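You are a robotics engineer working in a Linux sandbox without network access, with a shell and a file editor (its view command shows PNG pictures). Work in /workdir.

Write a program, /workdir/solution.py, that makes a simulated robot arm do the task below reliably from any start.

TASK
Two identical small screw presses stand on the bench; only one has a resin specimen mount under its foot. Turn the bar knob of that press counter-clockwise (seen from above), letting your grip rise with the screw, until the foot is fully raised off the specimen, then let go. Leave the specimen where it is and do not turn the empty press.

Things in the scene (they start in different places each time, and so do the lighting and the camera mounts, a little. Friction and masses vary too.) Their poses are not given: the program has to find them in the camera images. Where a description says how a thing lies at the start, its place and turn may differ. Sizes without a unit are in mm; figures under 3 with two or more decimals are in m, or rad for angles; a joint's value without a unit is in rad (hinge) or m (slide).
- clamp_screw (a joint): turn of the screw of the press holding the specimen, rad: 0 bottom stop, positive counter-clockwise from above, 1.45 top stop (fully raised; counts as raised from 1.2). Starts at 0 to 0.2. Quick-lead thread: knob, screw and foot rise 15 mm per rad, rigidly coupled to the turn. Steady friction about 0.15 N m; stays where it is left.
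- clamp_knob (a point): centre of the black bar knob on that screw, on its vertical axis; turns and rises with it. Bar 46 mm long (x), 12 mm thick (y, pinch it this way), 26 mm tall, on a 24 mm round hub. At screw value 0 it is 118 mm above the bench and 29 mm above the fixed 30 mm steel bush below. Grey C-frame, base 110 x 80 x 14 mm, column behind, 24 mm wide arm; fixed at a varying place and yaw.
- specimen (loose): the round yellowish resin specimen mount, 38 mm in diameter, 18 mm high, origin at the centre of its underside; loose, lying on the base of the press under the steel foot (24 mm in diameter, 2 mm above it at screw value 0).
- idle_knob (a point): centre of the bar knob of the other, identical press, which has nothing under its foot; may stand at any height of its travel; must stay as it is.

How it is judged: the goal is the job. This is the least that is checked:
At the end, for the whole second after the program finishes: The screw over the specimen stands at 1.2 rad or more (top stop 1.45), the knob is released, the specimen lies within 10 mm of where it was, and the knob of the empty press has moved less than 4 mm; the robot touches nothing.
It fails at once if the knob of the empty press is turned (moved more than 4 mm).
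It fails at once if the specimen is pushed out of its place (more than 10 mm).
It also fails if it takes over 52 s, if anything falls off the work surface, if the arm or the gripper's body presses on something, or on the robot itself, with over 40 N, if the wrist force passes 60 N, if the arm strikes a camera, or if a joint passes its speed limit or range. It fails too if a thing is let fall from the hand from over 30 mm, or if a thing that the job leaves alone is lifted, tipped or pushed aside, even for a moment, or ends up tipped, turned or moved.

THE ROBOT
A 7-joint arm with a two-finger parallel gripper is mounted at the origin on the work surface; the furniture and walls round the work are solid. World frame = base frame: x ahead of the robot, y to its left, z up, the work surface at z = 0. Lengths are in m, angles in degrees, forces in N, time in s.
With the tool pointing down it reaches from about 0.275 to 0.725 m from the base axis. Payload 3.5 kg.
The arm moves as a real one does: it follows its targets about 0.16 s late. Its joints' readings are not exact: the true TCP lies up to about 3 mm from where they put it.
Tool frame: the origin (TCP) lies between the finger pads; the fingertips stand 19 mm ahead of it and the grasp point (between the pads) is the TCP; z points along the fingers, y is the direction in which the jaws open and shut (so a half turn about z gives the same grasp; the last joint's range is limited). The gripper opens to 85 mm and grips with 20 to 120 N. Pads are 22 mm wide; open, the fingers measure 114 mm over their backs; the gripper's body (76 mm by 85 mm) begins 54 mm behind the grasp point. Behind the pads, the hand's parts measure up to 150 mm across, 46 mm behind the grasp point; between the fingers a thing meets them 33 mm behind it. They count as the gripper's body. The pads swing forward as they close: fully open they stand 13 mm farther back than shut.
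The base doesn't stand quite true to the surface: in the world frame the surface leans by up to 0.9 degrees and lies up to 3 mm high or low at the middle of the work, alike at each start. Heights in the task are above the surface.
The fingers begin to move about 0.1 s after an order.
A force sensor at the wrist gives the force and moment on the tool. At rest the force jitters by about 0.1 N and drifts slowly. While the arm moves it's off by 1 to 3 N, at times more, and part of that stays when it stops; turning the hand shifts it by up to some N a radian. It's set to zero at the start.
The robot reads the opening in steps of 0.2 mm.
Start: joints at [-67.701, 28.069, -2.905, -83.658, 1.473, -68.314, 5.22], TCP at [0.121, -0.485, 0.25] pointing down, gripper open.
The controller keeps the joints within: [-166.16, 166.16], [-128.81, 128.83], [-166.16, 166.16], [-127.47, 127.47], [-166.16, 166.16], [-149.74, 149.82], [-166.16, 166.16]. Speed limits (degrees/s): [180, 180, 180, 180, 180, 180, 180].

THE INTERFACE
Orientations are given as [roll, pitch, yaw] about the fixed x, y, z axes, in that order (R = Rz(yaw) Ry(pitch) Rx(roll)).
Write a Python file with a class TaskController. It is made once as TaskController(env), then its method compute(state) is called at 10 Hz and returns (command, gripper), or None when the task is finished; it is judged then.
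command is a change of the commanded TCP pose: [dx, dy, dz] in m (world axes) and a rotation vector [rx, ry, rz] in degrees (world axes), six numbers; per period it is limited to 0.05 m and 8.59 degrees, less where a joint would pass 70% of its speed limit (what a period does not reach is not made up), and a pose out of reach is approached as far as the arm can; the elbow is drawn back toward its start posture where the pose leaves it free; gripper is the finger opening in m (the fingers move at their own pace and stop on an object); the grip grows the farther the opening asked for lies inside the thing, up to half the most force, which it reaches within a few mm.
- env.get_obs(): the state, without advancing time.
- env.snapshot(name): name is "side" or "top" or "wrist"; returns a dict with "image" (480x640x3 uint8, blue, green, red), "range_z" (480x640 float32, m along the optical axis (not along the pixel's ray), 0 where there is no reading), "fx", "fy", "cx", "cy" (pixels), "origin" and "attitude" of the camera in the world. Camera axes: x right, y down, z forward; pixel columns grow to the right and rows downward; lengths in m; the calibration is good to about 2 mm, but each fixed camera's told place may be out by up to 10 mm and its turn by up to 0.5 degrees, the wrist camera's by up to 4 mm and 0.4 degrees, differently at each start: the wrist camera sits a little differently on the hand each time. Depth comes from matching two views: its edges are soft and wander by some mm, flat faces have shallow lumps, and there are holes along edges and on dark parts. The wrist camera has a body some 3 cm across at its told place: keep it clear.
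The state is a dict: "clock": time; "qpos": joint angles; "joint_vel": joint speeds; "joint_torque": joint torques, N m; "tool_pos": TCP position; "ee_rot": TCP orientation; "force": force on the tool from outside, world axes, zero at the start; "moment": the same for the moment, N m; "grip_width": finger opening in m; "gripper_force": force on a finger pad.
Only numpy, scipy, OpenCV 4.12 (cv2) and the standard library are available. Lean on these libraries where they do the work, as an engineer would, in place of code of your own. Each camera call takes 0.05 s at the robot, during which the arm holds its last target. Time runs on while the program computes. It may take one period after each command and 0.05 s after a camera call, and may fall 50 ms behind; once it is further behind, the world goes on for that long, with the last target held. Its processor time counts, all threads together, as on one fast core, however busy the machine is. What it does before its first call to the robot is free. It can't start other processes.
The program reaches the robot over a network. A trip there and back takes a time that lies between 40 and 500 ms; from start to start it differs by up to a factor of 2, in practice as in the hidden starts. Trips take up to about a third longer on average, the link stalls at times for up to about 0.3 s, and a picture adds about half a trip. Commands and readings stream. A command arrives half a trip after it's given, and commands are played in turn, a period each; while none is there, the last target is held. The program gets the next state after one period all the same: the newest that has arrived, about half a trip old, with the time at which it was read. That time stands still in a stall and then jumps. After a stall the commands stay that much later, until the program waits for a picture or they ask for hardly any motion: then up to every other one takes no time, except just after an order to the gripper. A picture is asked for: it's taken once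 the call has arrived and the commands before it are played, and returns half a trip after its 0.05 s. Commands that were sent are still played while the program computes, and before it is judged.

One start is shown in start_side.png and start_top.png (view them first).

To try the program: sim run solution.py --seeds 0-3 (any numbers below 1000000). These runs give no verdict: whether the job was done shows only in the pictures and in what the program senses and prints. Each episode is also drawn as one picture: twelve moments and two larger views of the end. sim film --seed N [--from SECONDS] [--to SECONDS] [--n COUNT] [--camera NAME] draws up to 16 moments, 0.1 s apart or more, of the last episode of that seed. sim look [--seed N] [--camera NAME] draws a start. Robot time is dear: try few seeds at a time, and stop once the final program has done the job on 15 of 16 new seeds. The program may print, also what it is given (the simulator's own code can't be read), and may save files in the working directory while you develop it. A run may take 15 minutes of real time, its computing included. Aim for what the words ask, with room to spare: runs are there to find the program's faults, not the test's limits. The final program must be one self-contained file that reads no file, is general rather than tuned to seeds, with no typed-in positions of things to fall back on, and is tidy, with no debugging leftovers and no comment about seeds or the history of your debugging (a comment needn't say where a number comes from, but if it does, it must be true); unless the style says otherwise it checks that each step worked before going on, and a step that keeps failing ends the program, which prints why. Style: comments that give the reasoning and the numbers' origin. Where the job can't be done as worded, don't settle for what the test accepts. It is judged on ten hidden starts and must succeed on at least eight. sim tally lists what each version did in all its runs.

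View /workdir/start_side.png

View /workdir/start_top.png

```bash
cd /workdir; ls -la; sim --help; nproc; python3 -c "import numpy,scipy,cv2;print(numpy.__version__,scipy.__version__,cv2.__version__)"
```

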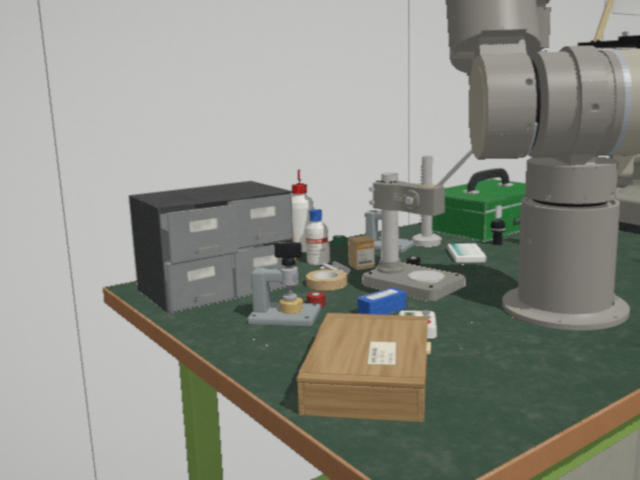

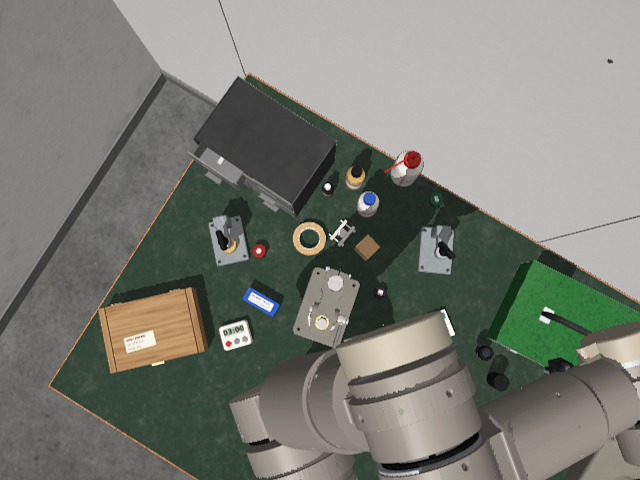

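```text
total 740
drwxr-xr-x  3 agent agent   4096 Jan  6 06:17 .
drwxr-xr-x 23 root  root    4096 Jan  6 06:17 ..
drwxr-xr-x  2 agent agent   4096 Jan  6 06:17 pics
-rw-r--r--  1 agent agent 360519 Jan  1  1970 start_side.png
-rw-r--r--  1 agent agent 377904 Jan  1  1970 start_top.png
usage: sim [-h] {run,look,film,tally} ...

positional arguments:
  {run,look,film,tally}

options:
  -h, --help            show this help message and exit
4
2.3.5 1.16.1 4.12.0
```

```bash
cd /workdir; for c in run look film tally; do sim $c --help; done; for s in 1 2 3; do sim look --seed $s; done; ls pics
```

```text
usage: sim run [-h] [--seeds SEEDS] [--film] program

positional arguments:
  program

options:
  -h, --help     show this help message and exit
  --seeds SEEDS
  --film
usage: sim look [-h] [--seed SEED] [--camera CAMERA]

options:
  -h, --help       show this help message and exit
  --seed SEED
  --camera CAMERA
usage: sim film [-h] [--seed SEED] [--from START] [--to STOP] [--n N]
                [--camera CAMERA]

options:
  -h, --help       show this help message and exit
  --seed SEED
  --from START
  --to STOP
  --n N
  --camera CAMERA
usage: sim tally [-h] [program]

positional arguments:
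  program

options:
  -h, --help  show this help message and exit
picture: /workdir/pics/look_1.png
picture: /workdir/pics/look_2.png
picture: /workdir/pics/look_3.png
look_1.png
look_2.png
look_3.png
```

View /workdir/pics/look_1.png

View /workdir/pics/look_2.png

View /workdir/pics/look_3.png

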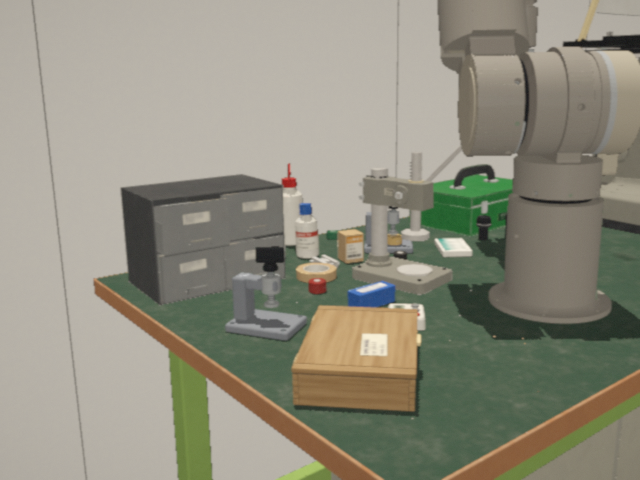

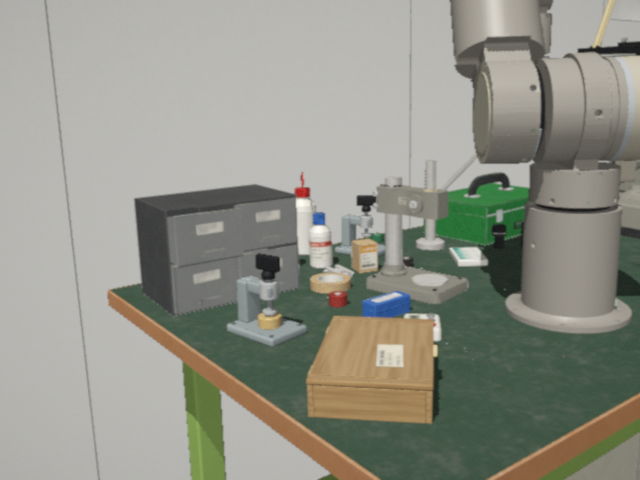

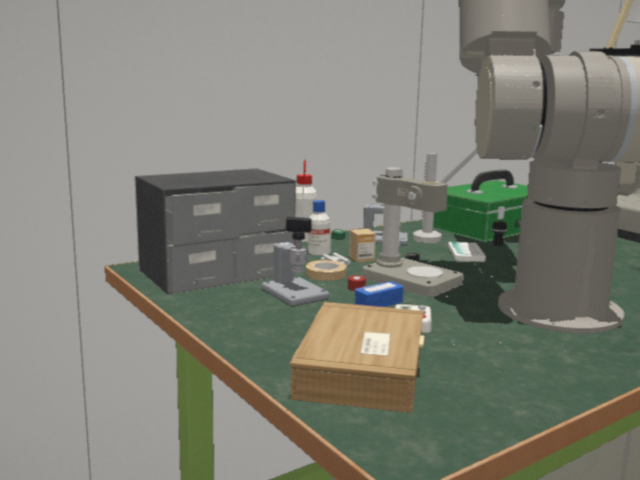

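```bash
cd /workdir; mkdir -p data; cat > probe0.py <<'E'
import pickle, time, os, numpy as np
class TaskController:
    def __init__(s, env): s.env=env
    def compute(s, st):
        print(st)
        d={n:s.env.snapshot(n) for n in ("top","side","wrist")}
        d['st']=st
        for n in ("top","side","wrist"): print(n,{k:v for k,v in d[n].items() if k not in('image','range_z')})
        print(s.env.get_obs()['clock'])
        k=len([f for f in os.listdir('/workdir/data') if f.startswith('p0_')])
        pickle.dump(d,open(f'/workdir/data/p0_{int(abs(d["top"]["origin"][0])*1e6)}.pkl','wb'))
        return None
E
sim run probe0.py --seeds 0-3; ls -la data pics
```

```text
seed 0: ran (2.31 s)
  peaks (forces smoothed over 0.04 s; joint_speed as a share of its limit): {'wrist_N': 0.05, 'joint_speed': 0.0}
  printed:
    {'clock': 0.0, 'qpos': array([-67.69419618,  28.07190641,  -2.80198537, -83.66320058,
             1.53092314, -68.31430947,   5.21980431]), 'joint_vel': array([ 0.02612345, -0.04885639,  0.00378455,  0.01840088,  0.05719949,
            0.13472943, -0.01441549]), 'joint_torque': array([-8.52781178e-01, -7.52615775e+01, -7.63828921e+00,  2.73037118e+01,
           -2.00817072e+00, -6.25057191e-02,  1.69539684e-02]), 'tool_pos': array([ 0.12196353, -0.48495114,  0.24999921]), 'ee_rot': array([-1.79897535e+02,  2.43907645e-02, -7.59525178e+01]), 'force': array([0., 0., 0.]), 'moment': array([-0.00179746, -0.00116266, -0.00270366]), 'gripper_force': 0.0, 'grip_width': 0.085444}
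    top {'fx': 583.0540738916136, 'fy': 583.0540738916136, 'cx': 324.3550325876585, 'cy': 238.0338957332556, 'origin': array([ 0.30502658, -0.02522133,  1.40497501]), 'attitude': array([-173.70956406,    0.35814669,  -90.00968188])}
    side {'fx': 658.0632767257118, 'fy': 658.0632767257118, 'cx': 334.87959427212286, 'cy': 229.5233415576869, 'origin': array([-0.07781885,  1.15522171,  0.38640851]), 'attitude': array([-102.87508747,    1.1748889 , -157.35000791])}
    wrist {'fx': 416.88271770113727, 'fy': 416.88271770113727, 'cx': 316.54657337854206, 'cy': 244.50142203746117, 'origin': array([ 0.1409201 , -0.55329474,  0.37381202]), 'attitude': array([ 1.63621501e+02,  1.05619687e-01, -1.65949793e+02])}
    0.9167
seed 1: ran (2.07 s)
  peaks (forces smoothed over 0.04 s; joint_speed as a share of its limit): {'wrist_N': 0.05, 'joint_speed': 0.0}
  printed:
    {'clock': 0.0, 'qpos': array([-67.69409619,  28.07199805,  -2.80212481, -83.66330011,
             1.53095138, -68.31404499,   5.21960667]), 'joint_vel': array([ 0.0375133 , -0.01993026,  0.15238721,  0.08578265,  0.06697661,
            0.07560724,  0.0078993 ]), 'joint_torque': array([-8.50308462e-01, -7.52431782e+01, -7.62944397e+00,  2.73256142e+01,
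           -1.99178081e+00, -5.54390770e-02,  1.66658839e-02]), 'tool_pos': array([ 0.12196345, -0.48495152,  0.24999807]), 'ee_rot': array([-1.79897573e+02,  2.43096920e-02, -7.59523565e+01]), 'force': array([0., 0., 0.]), 'moment': array([ 0.002668  , -0.00610427,  0.00180601]), 'gripper_force': 0.0, 'grip_width': 0.085444}
    top {'fx': 583.0540738916136, 'fy': 583.0540738916136, 'cx': 324.3550325876585, 'cy': 238.0338957332556, 'origin': array([ 0.29989453, -0.03434238,  1.39721857]), 'attitude': array([-175.10457257,    0.31113882,  -91.09477954])}
    side {'fx': 658.0632767257118, 'fy': 658.0632767257118, 'cx': 334.87959427212286, 'cy': 229.5233415576869, 'origin': array([-0.06024454,  1.1596139 ,  0.41021526]), 'attitude': array([-104.03181199,    0.78941288, -158.44999579])}
    wrist {'fx': 416.88271770113727, 'fy': 416.88271770113727, 'cx': 316.54657337854206, 'cy': 244.50142203746117, 'origin': array([ 0.14091524, -0.55329536,  0.37380704]), 'attitude': array([ 1.63621492e+02,  1.05486211e-01, -1.65950186e+02])}
    0.6833
seed 2: ran (2.36 s)
  peaks (forces smoothed over 0.04 s; joint_speed as a share of its limit): {'wrist_N': 0.05, 'joint_speed': 0.0}
  printed:
    {'clock': 0.0, 'qpos': array([-67.6939616 ,  28.07200147,  -2.80206051, -83.6632099 ,
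             1.5308426 , -68.31396478,   5.21967331]), 'joint_vel': array([ 0.15256632,  0.01114653,  0.11496839, -0.03838269,  0.05736146,
            0.03586465, -0.01617744]), 'joint_torque': array([-8.53113109e-01, -7.52600667e+01, -7.65694327e+00,  2.73035111e+01,
           -2.00313002e+00, -6.12569809e-02, -2.94784506e-03]), 'tool_pos': array([ 0.12196503, -0.48495258,  0.24999856]), 'ee_rot': array([-1.79897628e+02,  2.41386701e-02, -7.59521897e+01]), 'force': array([0., 0., 0.]), 'moment': array([ 0.00067193,  0.00350549, -0.00190922]), 'gripper_force': 0.0, 'grip_width': 0.085444}
    top {'fx': 583.0540738916136, 'fy': 583.0540738916136, 'cx': 324.3550325876585, 'cy': 238.0338957332556, 'origin': array([ 0.28950543, -0.04403717,  1.43043066]), 'attitude': array([-173.80357047,    0.8491625 ,  -91.7130875 ])}
    side {'fx': 658.0632767257118, 'fy': 658.0632767257118, 'cx': 334.87959427212286, 'cy': 229.5233415576869, 'origin': array([-0.05403772,  1.15705792,  0.40602113]), 'attitude': array([-103.33481999,    2.03303808, -157.08682148])}
    wrist {'fx': 416.88271770113727, 'fy': 416.88271770113727, 'cx': 316.54657337854206, 'cy': 244.50142203746117, 'origin': array([ 0.14092447, -0.55330023,  0.3738012 ]), 'attitude': array([ 1.63621445e+02,  1.05861059e-01, -1.65949098e+02])}
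    0.925
seed 3: ran (2.38 s)
  peaks (forces smoothed over 0.04 s; joint_speed as a share of its limit): {'wrist_N': 0.05, 'joint_speed': 0.0}
  printed:
    {'clock': 0.0, 'qpos': array([-67.69405858,  28.07198348,  -2.80216037, -83.66322127,
             1.53108596, -68.31409768,   5.21970484]), 'joint_vel': array([ 0.11190931,  0.02651886,  0.05292   , -0.02024767,  0.01962575,
           -0.03090686, -0.02633477]), 'joint_torque': array([-8.34432966e-01, -7.52522095e+01, -7.64733717e+00,  2.72867078e+01,
           -2.00360837e+00, -5.05775325e-02,  2.05059084e-02]), 'tool_pos': array([ 0.12196427, -0.48495147,  0.24999851]), 'ee_rot': array([-1.79897460e+02,  2.42785587e-02, -7.59524962e+01]), 'force': array([0., 0., 0.]), 'moment': array([-0.00177567, -0.0024685 , -0.00377477]), 'gripper_force': 0.0, 'grip_width': 0.085444}
    top {'fx': 583.0540738916136, 'fy': 583.0540738916136, 'cx': 324.3550325876585, 'cy': 238.0338957332556, 'origin': array([ 0.30431997, -0.04416873,  1.42457708]), 'attitude': array([-174.6757781 ,    0.53020584,  -90.70449369])}
    side {'fx': 658.0632767257118, 'fy': 658.0632767257118, 'cx': 334.87959427212286, 'cy': 229.5233415576869, 'origin': array([-0.07837917,  1.15640791,  0.40328847]), 'attitude': array([-103.43546542,   -1.18349542, -155.97901628])}
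    wrist {'fx': 416.88271770113727, 'fy': 416.88271770113727, 'cx': 316.54657337854206, 'cy': 244.50142203746117, 'origin': array([ 0.14092656, -0.55329561,  0.3738075 ]), 'attitude': array([ 1.63621445e+02,  1.05861059e-01, -1.65949098e+02])}
    0.975
4 run
data:
total 25224
drwxr-xr-x 2 agent agent    4096 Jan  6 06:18 .
drwxr-xr-x 4 agent agent    4096 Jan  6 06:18 ..
-rw-r--r-- 1 agent agent 6452847 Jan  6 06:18 p0_289505.pkl
-rw-r--r-- 1 agent agent 6452847 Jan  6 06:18 p0_299894.pkl
-rw-r--r-- 1 agent agent 6452847 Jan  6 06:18 p0_304319.pkl
-rw-r--r-- 1 agent agent 6452847 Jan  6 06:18 p0_305026.pkl

pics:
total 1076
drwxr-xr-x 2 agent agent   4096 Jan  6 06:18 .
drwxr-xr-x 4 agent agent   4096 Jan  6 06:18 ..
-rw-r--r-- 1 agent agent 361043 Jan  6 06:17 look_1.png
-rw-r--r-- 1 agent agent 359378 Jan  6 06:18 look_2.png
-rw-r--r-- 1 agent agent 368091 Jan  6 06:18 look_3.png
```

```bash
cd /workdir; cat > util.py <<'E'
import numpy as np, cv2, pickle, glob
from scipy.spatial.transform import Rotation as Rot
def R(a): return Rot.from_euler('xyz',a,degrees=True).as_matrix()
def cloud(s):
    z=s['range_z']; v,u=np.mgrid[:480,:640]
    p=np.stack([(u-s['cx'])/s['fx']*z,(v-s['cy'])/s['fy']*z,z],-1)
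    return p@R(s['attitude']).T+s['origin'], z>0
def hmap(s,lo=-.01,hi=.2):
    P,ok=cloud(s); h=cv2.applyColorMap(np.clip((P[...,2]-lo)/(hi-lo)*255,0,255).astype('uint8'),cv2.COLORMAP_TURBO); h[~ok]=0; return h
E
cat > v.py <<'E'
from util import *
rows=[]
for f in sorted(glob.glob('data/p0_*')):
    d=pickle.load(open(f,'rb')); s=d['top']
    c=lambda im: cv2.resize(im[130:330,170:510],None,fx=2.5,fy=2.5,interpolation=cv2.INTER_NEAREST)
    rows.append(np.hstack([c(s['image']),c(hmap(s))]))
cv2.imwrite('a.png',np.vstack(rows))
cv2.imwrite('b.png',np.vstack([np.hstack([d[n]['image'],hmap(d[n],hi=.35)]) for n in('wrist','side','top')]))
st=d['st'];Rt=R(st['ee_rot']);w=d['wrist']
print(Rt.T@(w['origin']-st['tool_pos']),Rt.T@R(w['attitude']))
E
python3 v.py
```

View /workdir/a.png

View /workdir/b.png

```text
[ 0.07084832 -0.00202238 -0.12383956] [[ 4.83336280e-05 -9.59539785e-01 -2.81573079e-01]
 [ 9.99999997e-01  6.18758175e-05 -3.92036084e-05]
 [ 5.50399864e-05 -2.81573076e-01  9.59539785e-01]]
```

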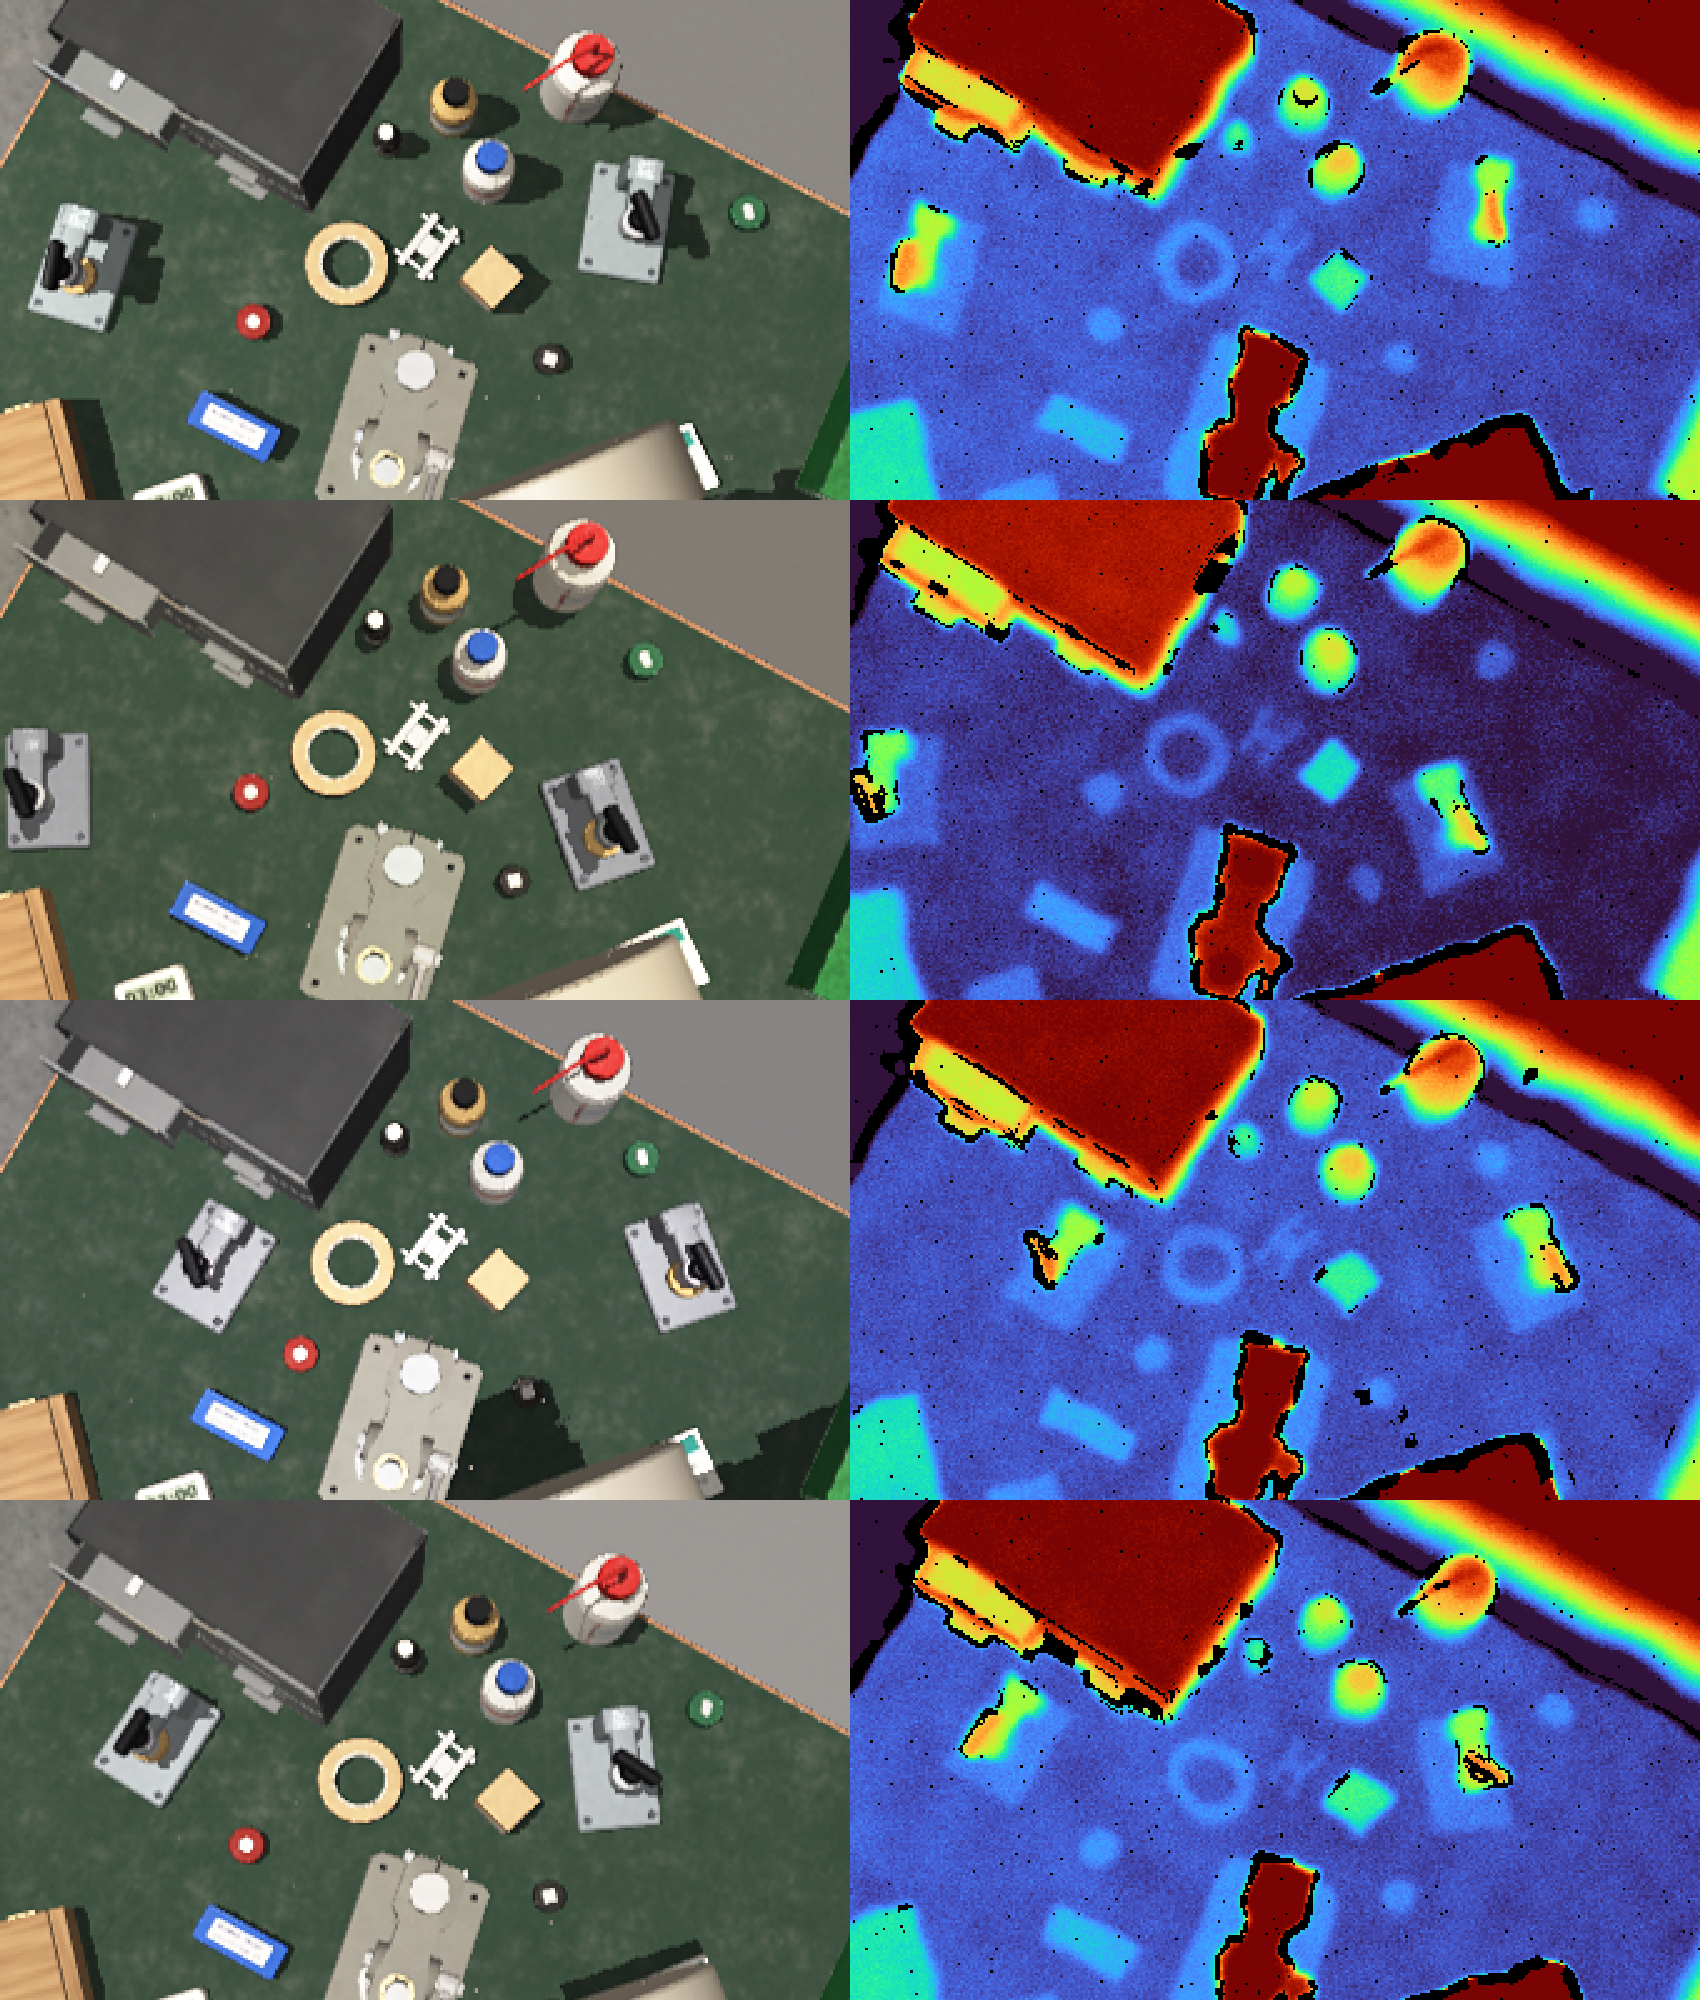

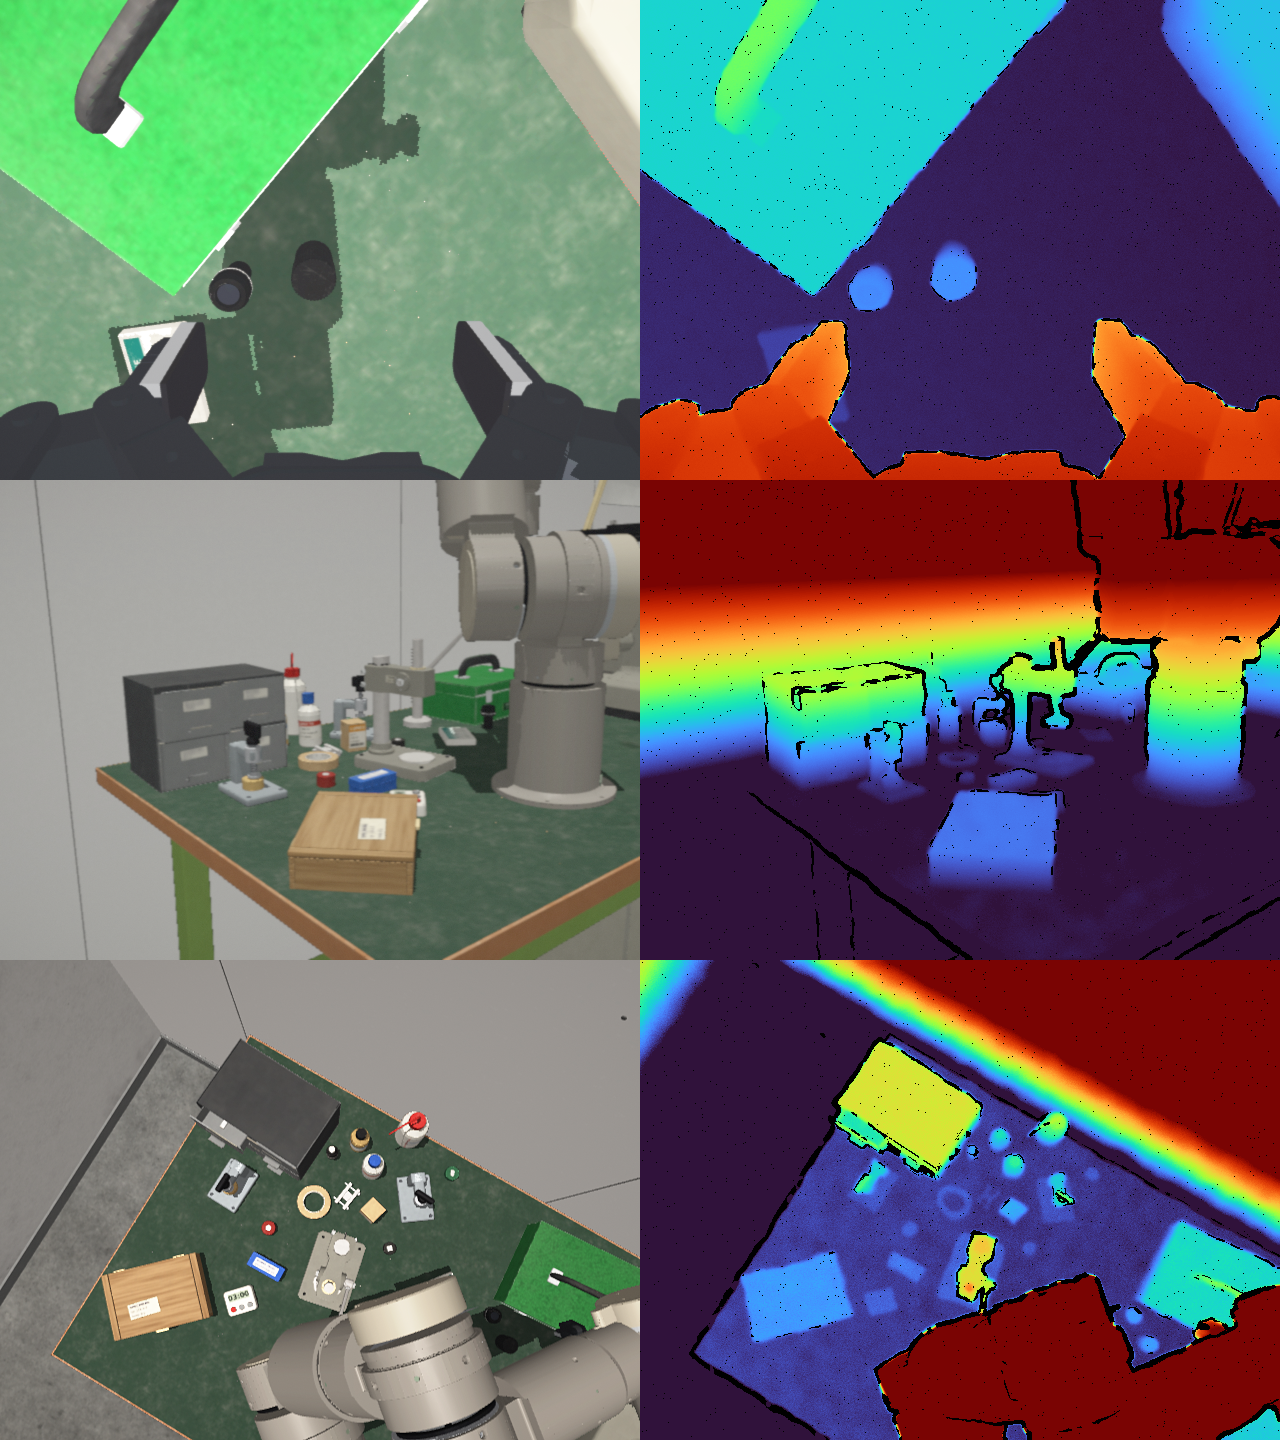

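```bash
cd /workdir; cat > v2.py <<'E'
from util import *
import matplotlib; matplotlib.use('Agg'); import matplotlib.pyplot as plt
d=pickle.load(open(sorted(glob.glob('data/p0_*'))[3],'rb'))
fig,ax=plt.subplots(1,2,figsize=(20,11))
for a,n in zip(ax,('top','side')):
    P,ok=cloud(d[n]); P=P[ok]; P=P[(P[:,2]>-.03)&(P[:,2]<.7)]; P=P[np.argsort(P[:,2])]
    c=a.scatter(P[:,0],P[:,1],c=P[:,2],s=2,cmap='turbo',vmin=0,vmax=.4); a.set_aspect(1); a.set_xlim(-.3,1);a.set_ylim(-.9,.8);a.grid()
plt.colorbar(c);plt.tight_layout();plt.savefig('a.png',dpi=80)
E
python3 v2.py
```

View /workdir/a.png

```text
Traceback (most recent call last):
  File "/workdir/v2.py", line 2, in <module>
    import matplotlib; matplotlib.use('Agg'); import matplotlib.pyplot as plt
    ^^^^^^^^^^^^^^^^^
ModuleNotFoundError: No module named 'matplotlib'
```

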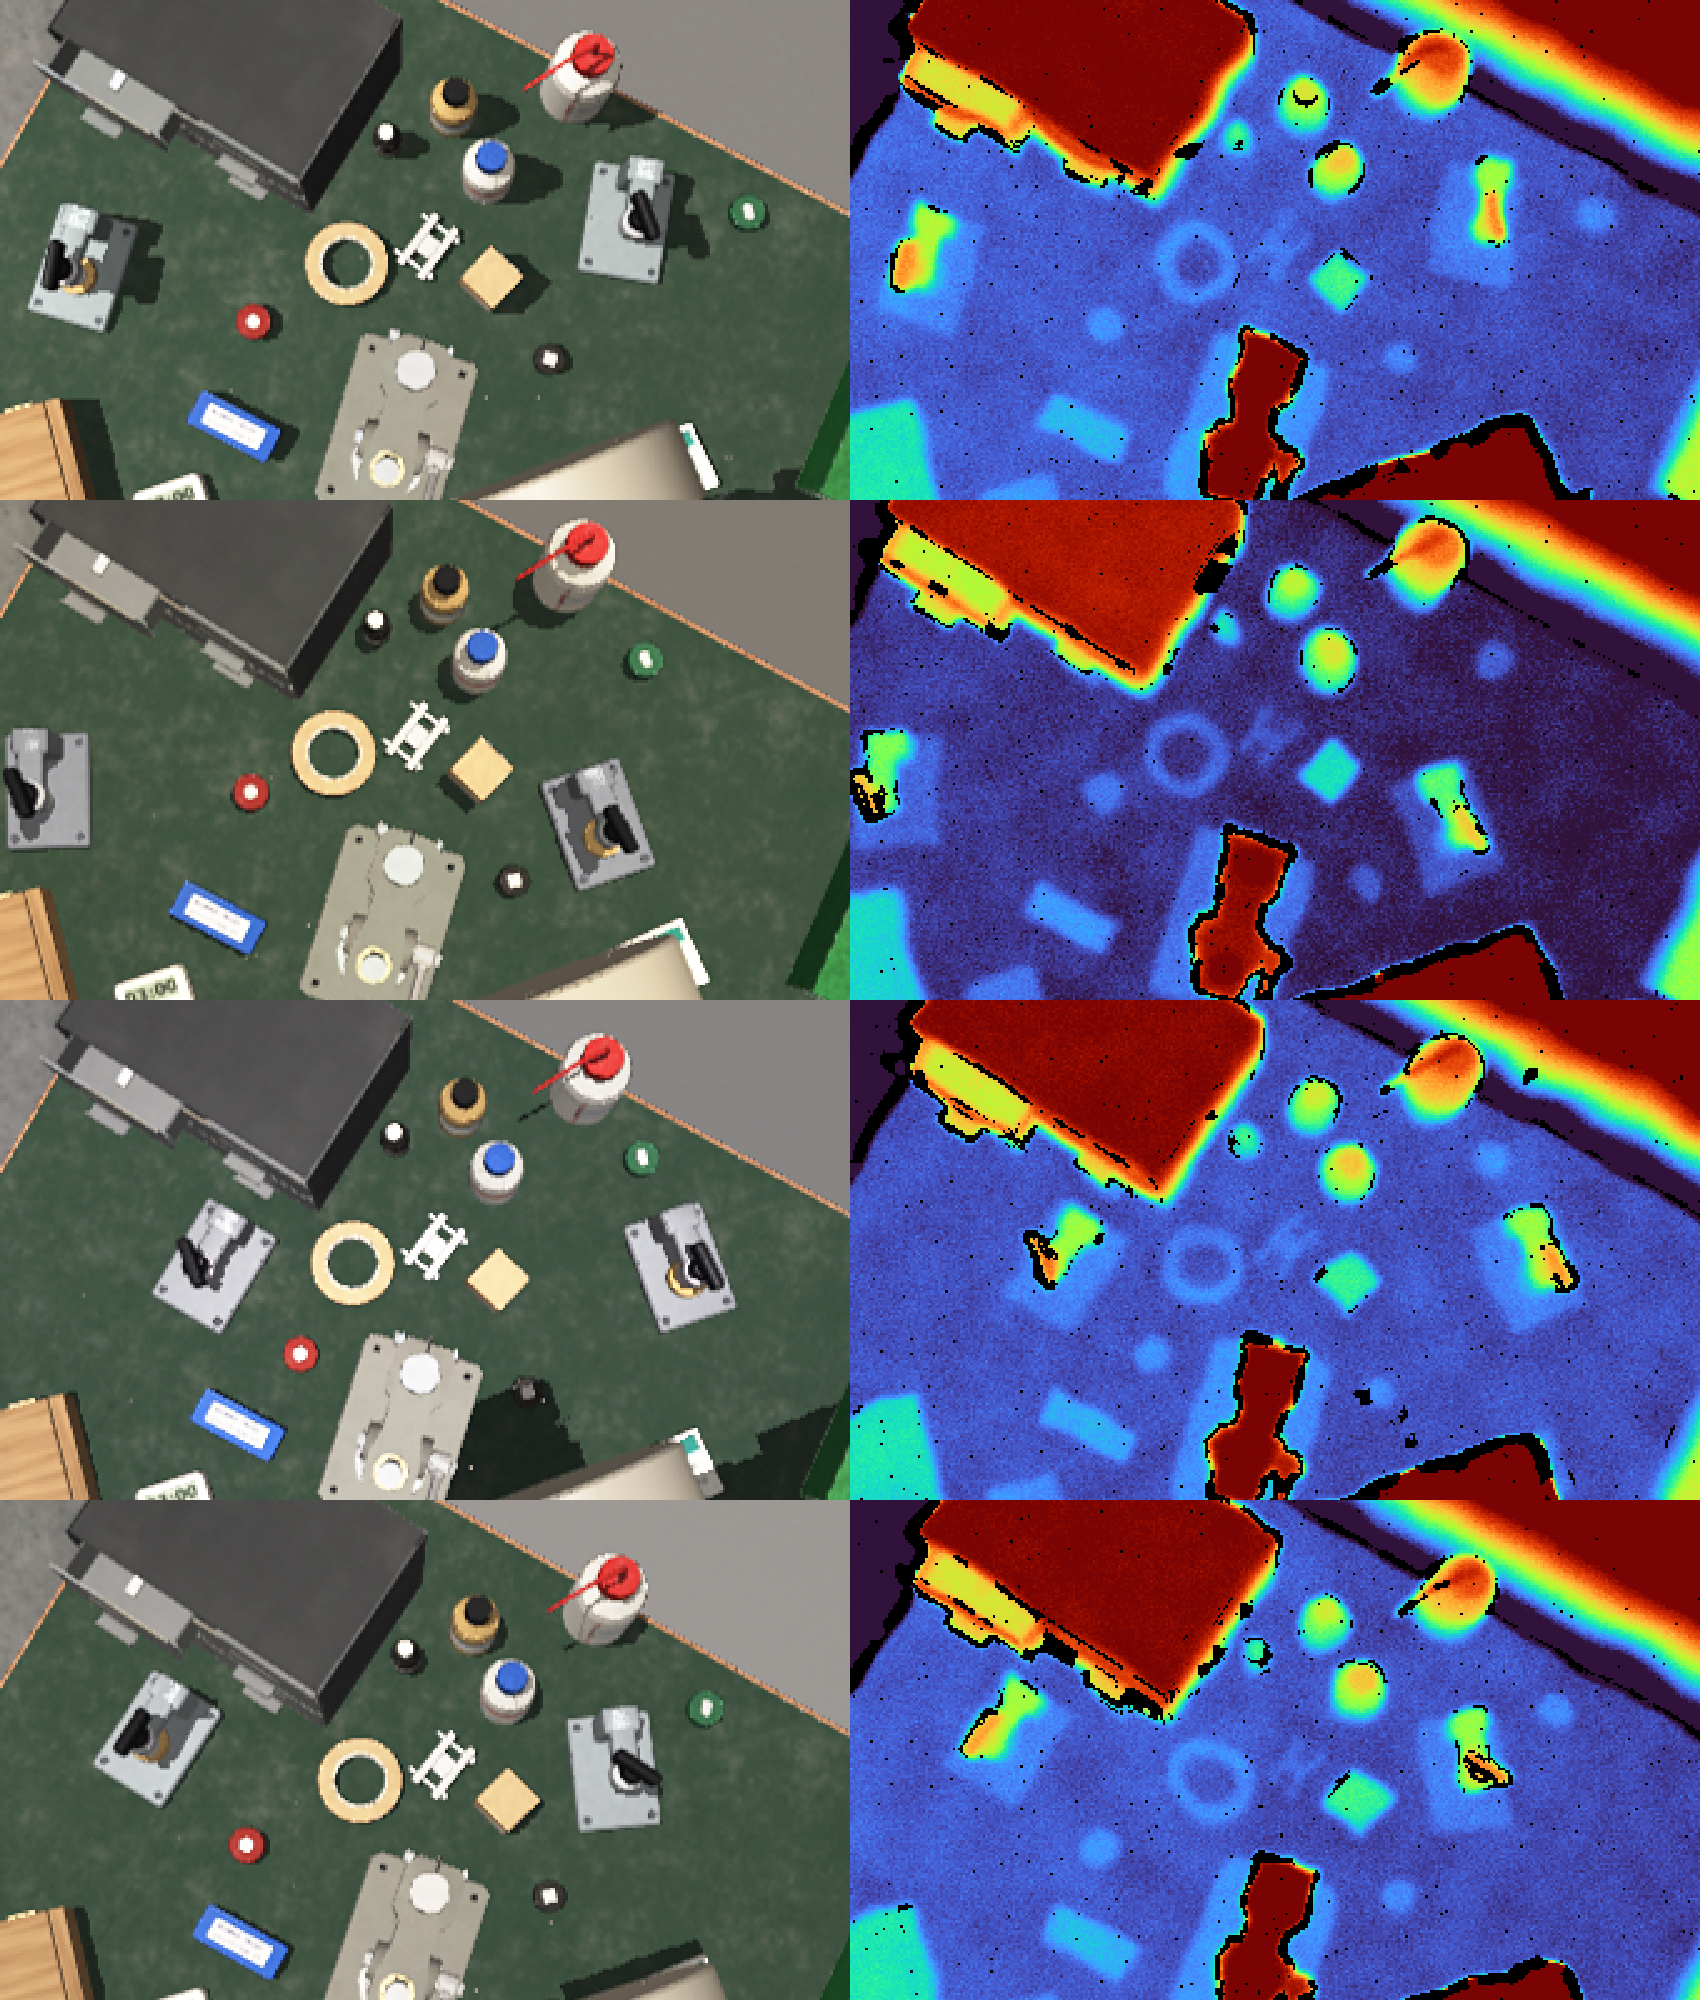

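```bash
cd /workdir; cat > v2.py <<'E'
from util import *
d=pickle.load(open(sorted(glob.glob('data/p0_*'))[3],'rb'))
ims=[]
for n in ('top','side'):
    P,ok=cloud(d[n]); P=P[ok]; P=P[(P[:,2]>-.03)&(P[:,2]<.7)]; P=P[np.argsort(P[:,2])]
    im=np.zeros((420,560,3),'uint8')
    r=((1.0-P[:,0])/.003).astype(int); c=((.8-P[:,1])/.003).astype(int); k=(r>=0)&(r<420)&(c>=0)&(c<560)
    col=cv2.applyColorMap(np.clip(P[:,2]/.4*255,0,255).astype('uint8')[:,None],cv2.COLORMAP_TURBO)[:,0]
    im[r[k],c[k]]=col[k]; im=cv2.resize(im,None,fx=2,fy=2,interpolation=0)
    for x in np.arange(-.2,1,.1): cv2.line(im,(0,int((1-x)/.0015)),(1120,int((1-x)/.0015)),(120,120,120)); cv2.putText(im,f'{x:.1f}',(0,int((1-x)/.0015)),0,.5,(255,255,255))
    for y in np.arange(-.8,.8,.1): cv2.line(im,(int((.8-y)/.0015),0),(int((.8-y)/.0015),840),(120,120,120)); cv2.putText(im,f'{y:.1f}',(int((.8-y)/.0015),15),0,.5,(255,255,255))
    ims.append(im)
    if n=='top':
        for nm,(x0,x1,y0,y1) in dict(cab=(.65,.8,.1,.3),stand=(.2,.4,-.05,.05),bottle=(.7,.8,-.25,-.15),tool=(.2,.45,-.7,-.45)).items():
            q=P[(P[:,0]>x0)&(P[:,0]<x1)&(P[:,1]>y0)&(P[:,1]<y1)&(P[:,2]<.35)]; print(nm,np.percentile(q[:,2],[50,90,99,100]))
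cv2.imwrite('a.png',np.vstack(ims))
E
python3 v2.py
```

View /workdir/a.png

```text
cab [0.20053802 0.20390262 0.20662191 0.21073118]
stand [0.02912128 0.20825327 0.24683689 0.31083254]
bottle [0.21207043 0.32814418 0.34830751 0.34990179]
tool [0.10122419 0.1329107  0.26829372 0.34757095]
```

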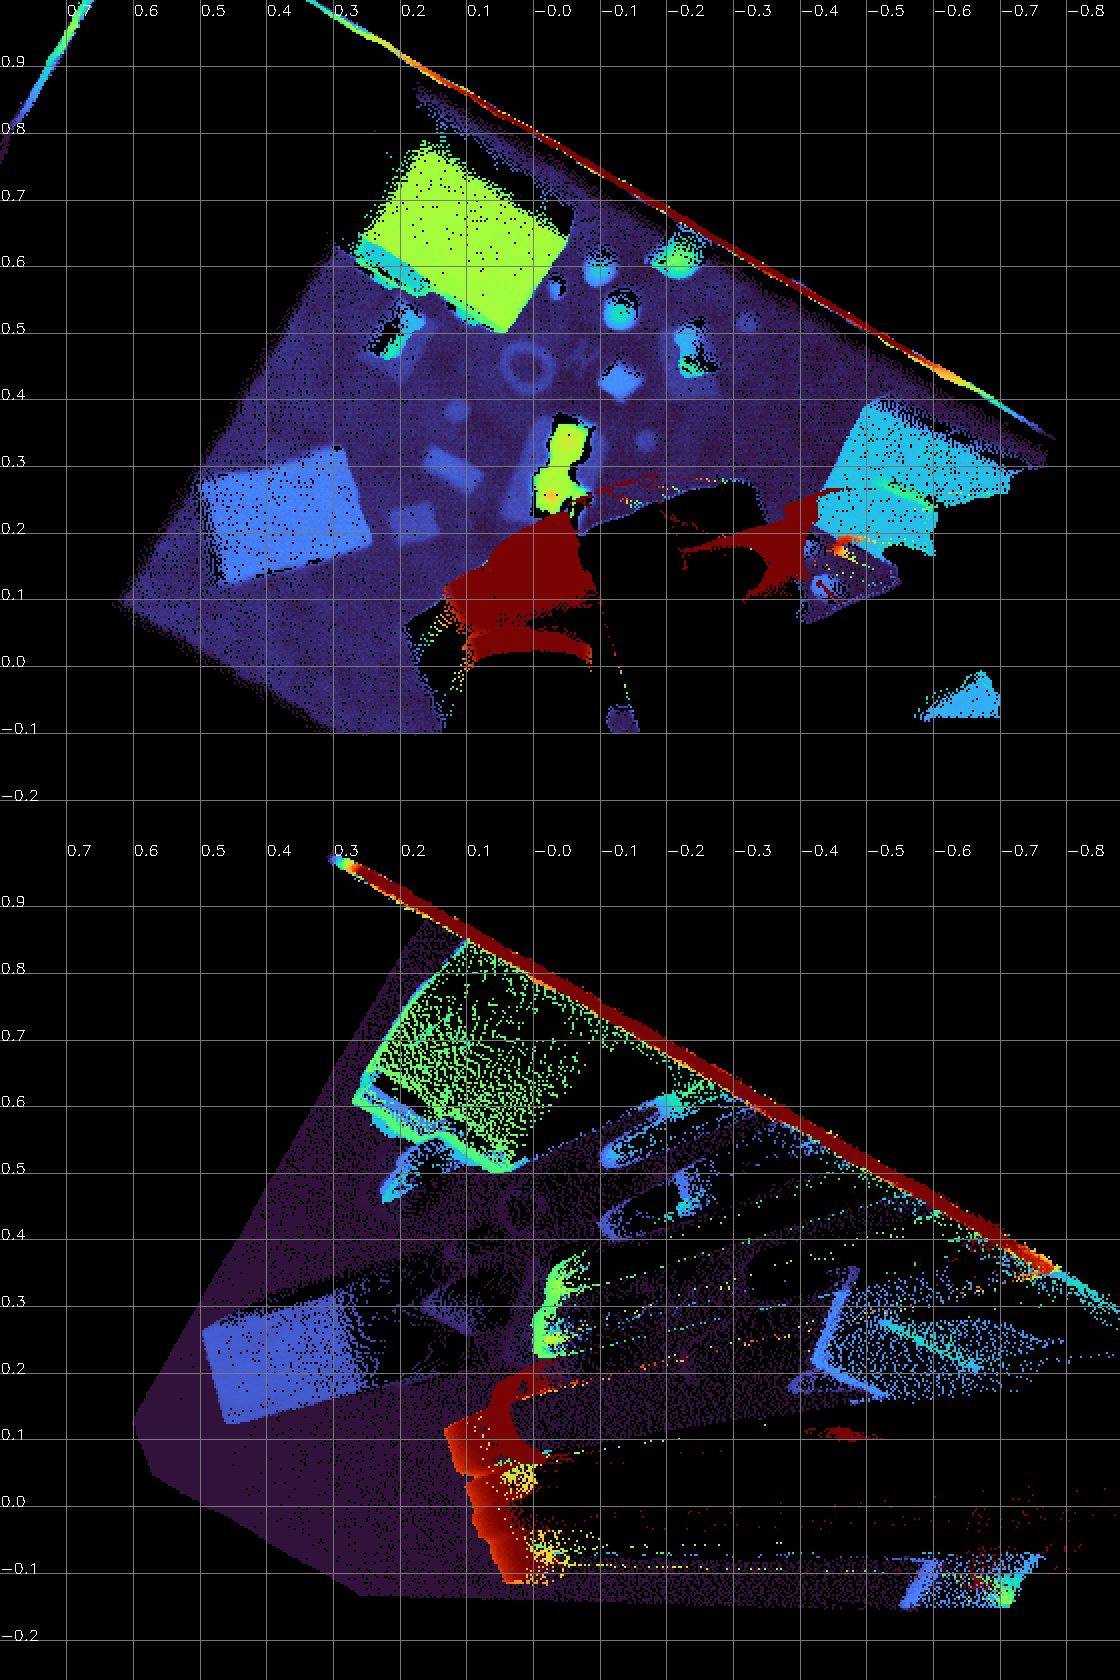

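```bash
cd /workdir; cat > top.py <<'E'
from util import *
import time
CELL=.003; X0,Y0,NX,NY=-.1,-.75,290,500
def bench(P):
    q=P[(np.abs(P[:,2])<.03)&(np.hypot(P[:,0],P[:,1])<.75)][::7]
    A=np.c_[q[:,:2],np.ones(len(q))]; c=np.array([0,0,np.median(q[:,2])])
    for tol in (.012,.008,.005,.004):
        k=np.abs(q[:,2]-A@c)<tol; c=np.linalg.lstsq(A[k],q[k,2],rcond=None)[0]
    return c
def hm(s):
    P,ok=cloud(s);P=P[ok];c=bench(P);h=P[:,2]-P[:,:2]@c[:2]-c[2]
    i=np.rint((P[:,0]-X0)/CELL).astype(int);j=np.rint((P[:,1]-Y0)/CELL).astype(int)
    k=(i>=0)&(i<NX)&(j>=0)&(j<NY)&(h<.35)
    H=np.full((NX,NY),-1,'f4');np.maximum.at(H,(i[k],j[k]),h[k].astype('f4'));return H,c
def find(H):
    cls=[(H>-.02)&(H<.007),(H>=.007)&(H<.035),(H>.06)&(H<.165)]
    cls=[c.astype('f4') for c in cls]
    u,v=np.mgrid[-30:31,-30:31]*CELL
    best=np.full(H.shape,-9.);by=np.zeros(H.shape)
    for yaw in np.radians(np.arange(0,360,10)):
        x=u*np.cos(yaw)+v*np.sin(yaw);y=-u*np.sin(yaw)+v*np.cos(yaw)
        box=lambda x0,x1,w:(x>x0)&(x<x1)&(abs(y)<w)
        ms=[box(-.055,.085,.055)&~box(-.045,.075,.045),box(-.037,.067,.037)&~box(-.025,.08,.022),box(-.012,.06,.012)]
        sc=np.prod([cv2.filter2D(c,-1,(m/m.sum()).astype('f4'),borderType=cv2.BORDER_CONSTANT) for c,m in zip(cls,ms)],0)
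        by[sc>best]=yaw;best=np.maximum(best,sc)
    out=[]
    for _ in range(4):
        i,j=np.unravel_index(best.argmax(),best.shape);out.append((X0+i*CELL,Y0+j*CELL,by[i,j],best[i,j]));cv2.circle(best,(int(j),int(i)),25,-9,-1)
    return out
if __name__=='__main__':
  for f in sorted(glob.glob('data/p0_*')):
    d=pickle.load(open(f,'rb'));t=time.process_time();H,c=hm(d['top']);o=find(H);print(f,c,time.process_time()-t)
    for r in o: print('  ',np.round([r[0],r[1],np.degrees(r[2]),r[3]],3))
E
python3 top.py
```

```text
data/p0_289505.pkl [0.00688277 0.00971672 0.00727745] 1.8076530690000001
   [ 4.73e-01 -2.64e-01  3.50e+02  5.30e-01]
   [4.46e-01 2.76e-01 3.40e+02 4.83e-01]
   [ 5.48e-01 -2.70e-01  1.80e+02  1.42e-01]
   [5.15e-01 2.46e-01 1.50e+02 1.21e-01]
data/p0_299894.pkl [ 0.00413179  0.01381285 -0.00372327] 1.8083805880000003
   [ 0.353 -0.234 20.     0.69 ]
   [0.395 0.294 0.    0.433]
   [  0.425  -0.21  200.      0.206]
   [4.70e-01 2.82e-01 1.60e+02 1.27e-01]
data/p0_304319.pkl [0.00095352 0.00111935 0.00823103] 1.8362667450000005
   [4.34e-01 1.38e-01 3.30e+02 5.67e-01]
   [ 0.425 -0.321 20.     0.501]
   [ 4.97e-01 -2.97e-01  2.00e+02  1.53e-01]
   [ 4.34e-01 -9.90e-02  2.50e+02  1.04e-01]
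data/p0_305026.pkl [0.00286048 0.00854268 0.00819775] 1.7154915650000007
   [ 0.446 -0.237 10.     0.566]
   [4.76e-01 2.10e-01 3.30e+02 5.30e-01]
   [ 5.21e-01 -2.34e-01  1.80e+02  1.65e-01]
   [ 4.37e-01 -9.60e-02  2.50e+02  1.02e-01]
```

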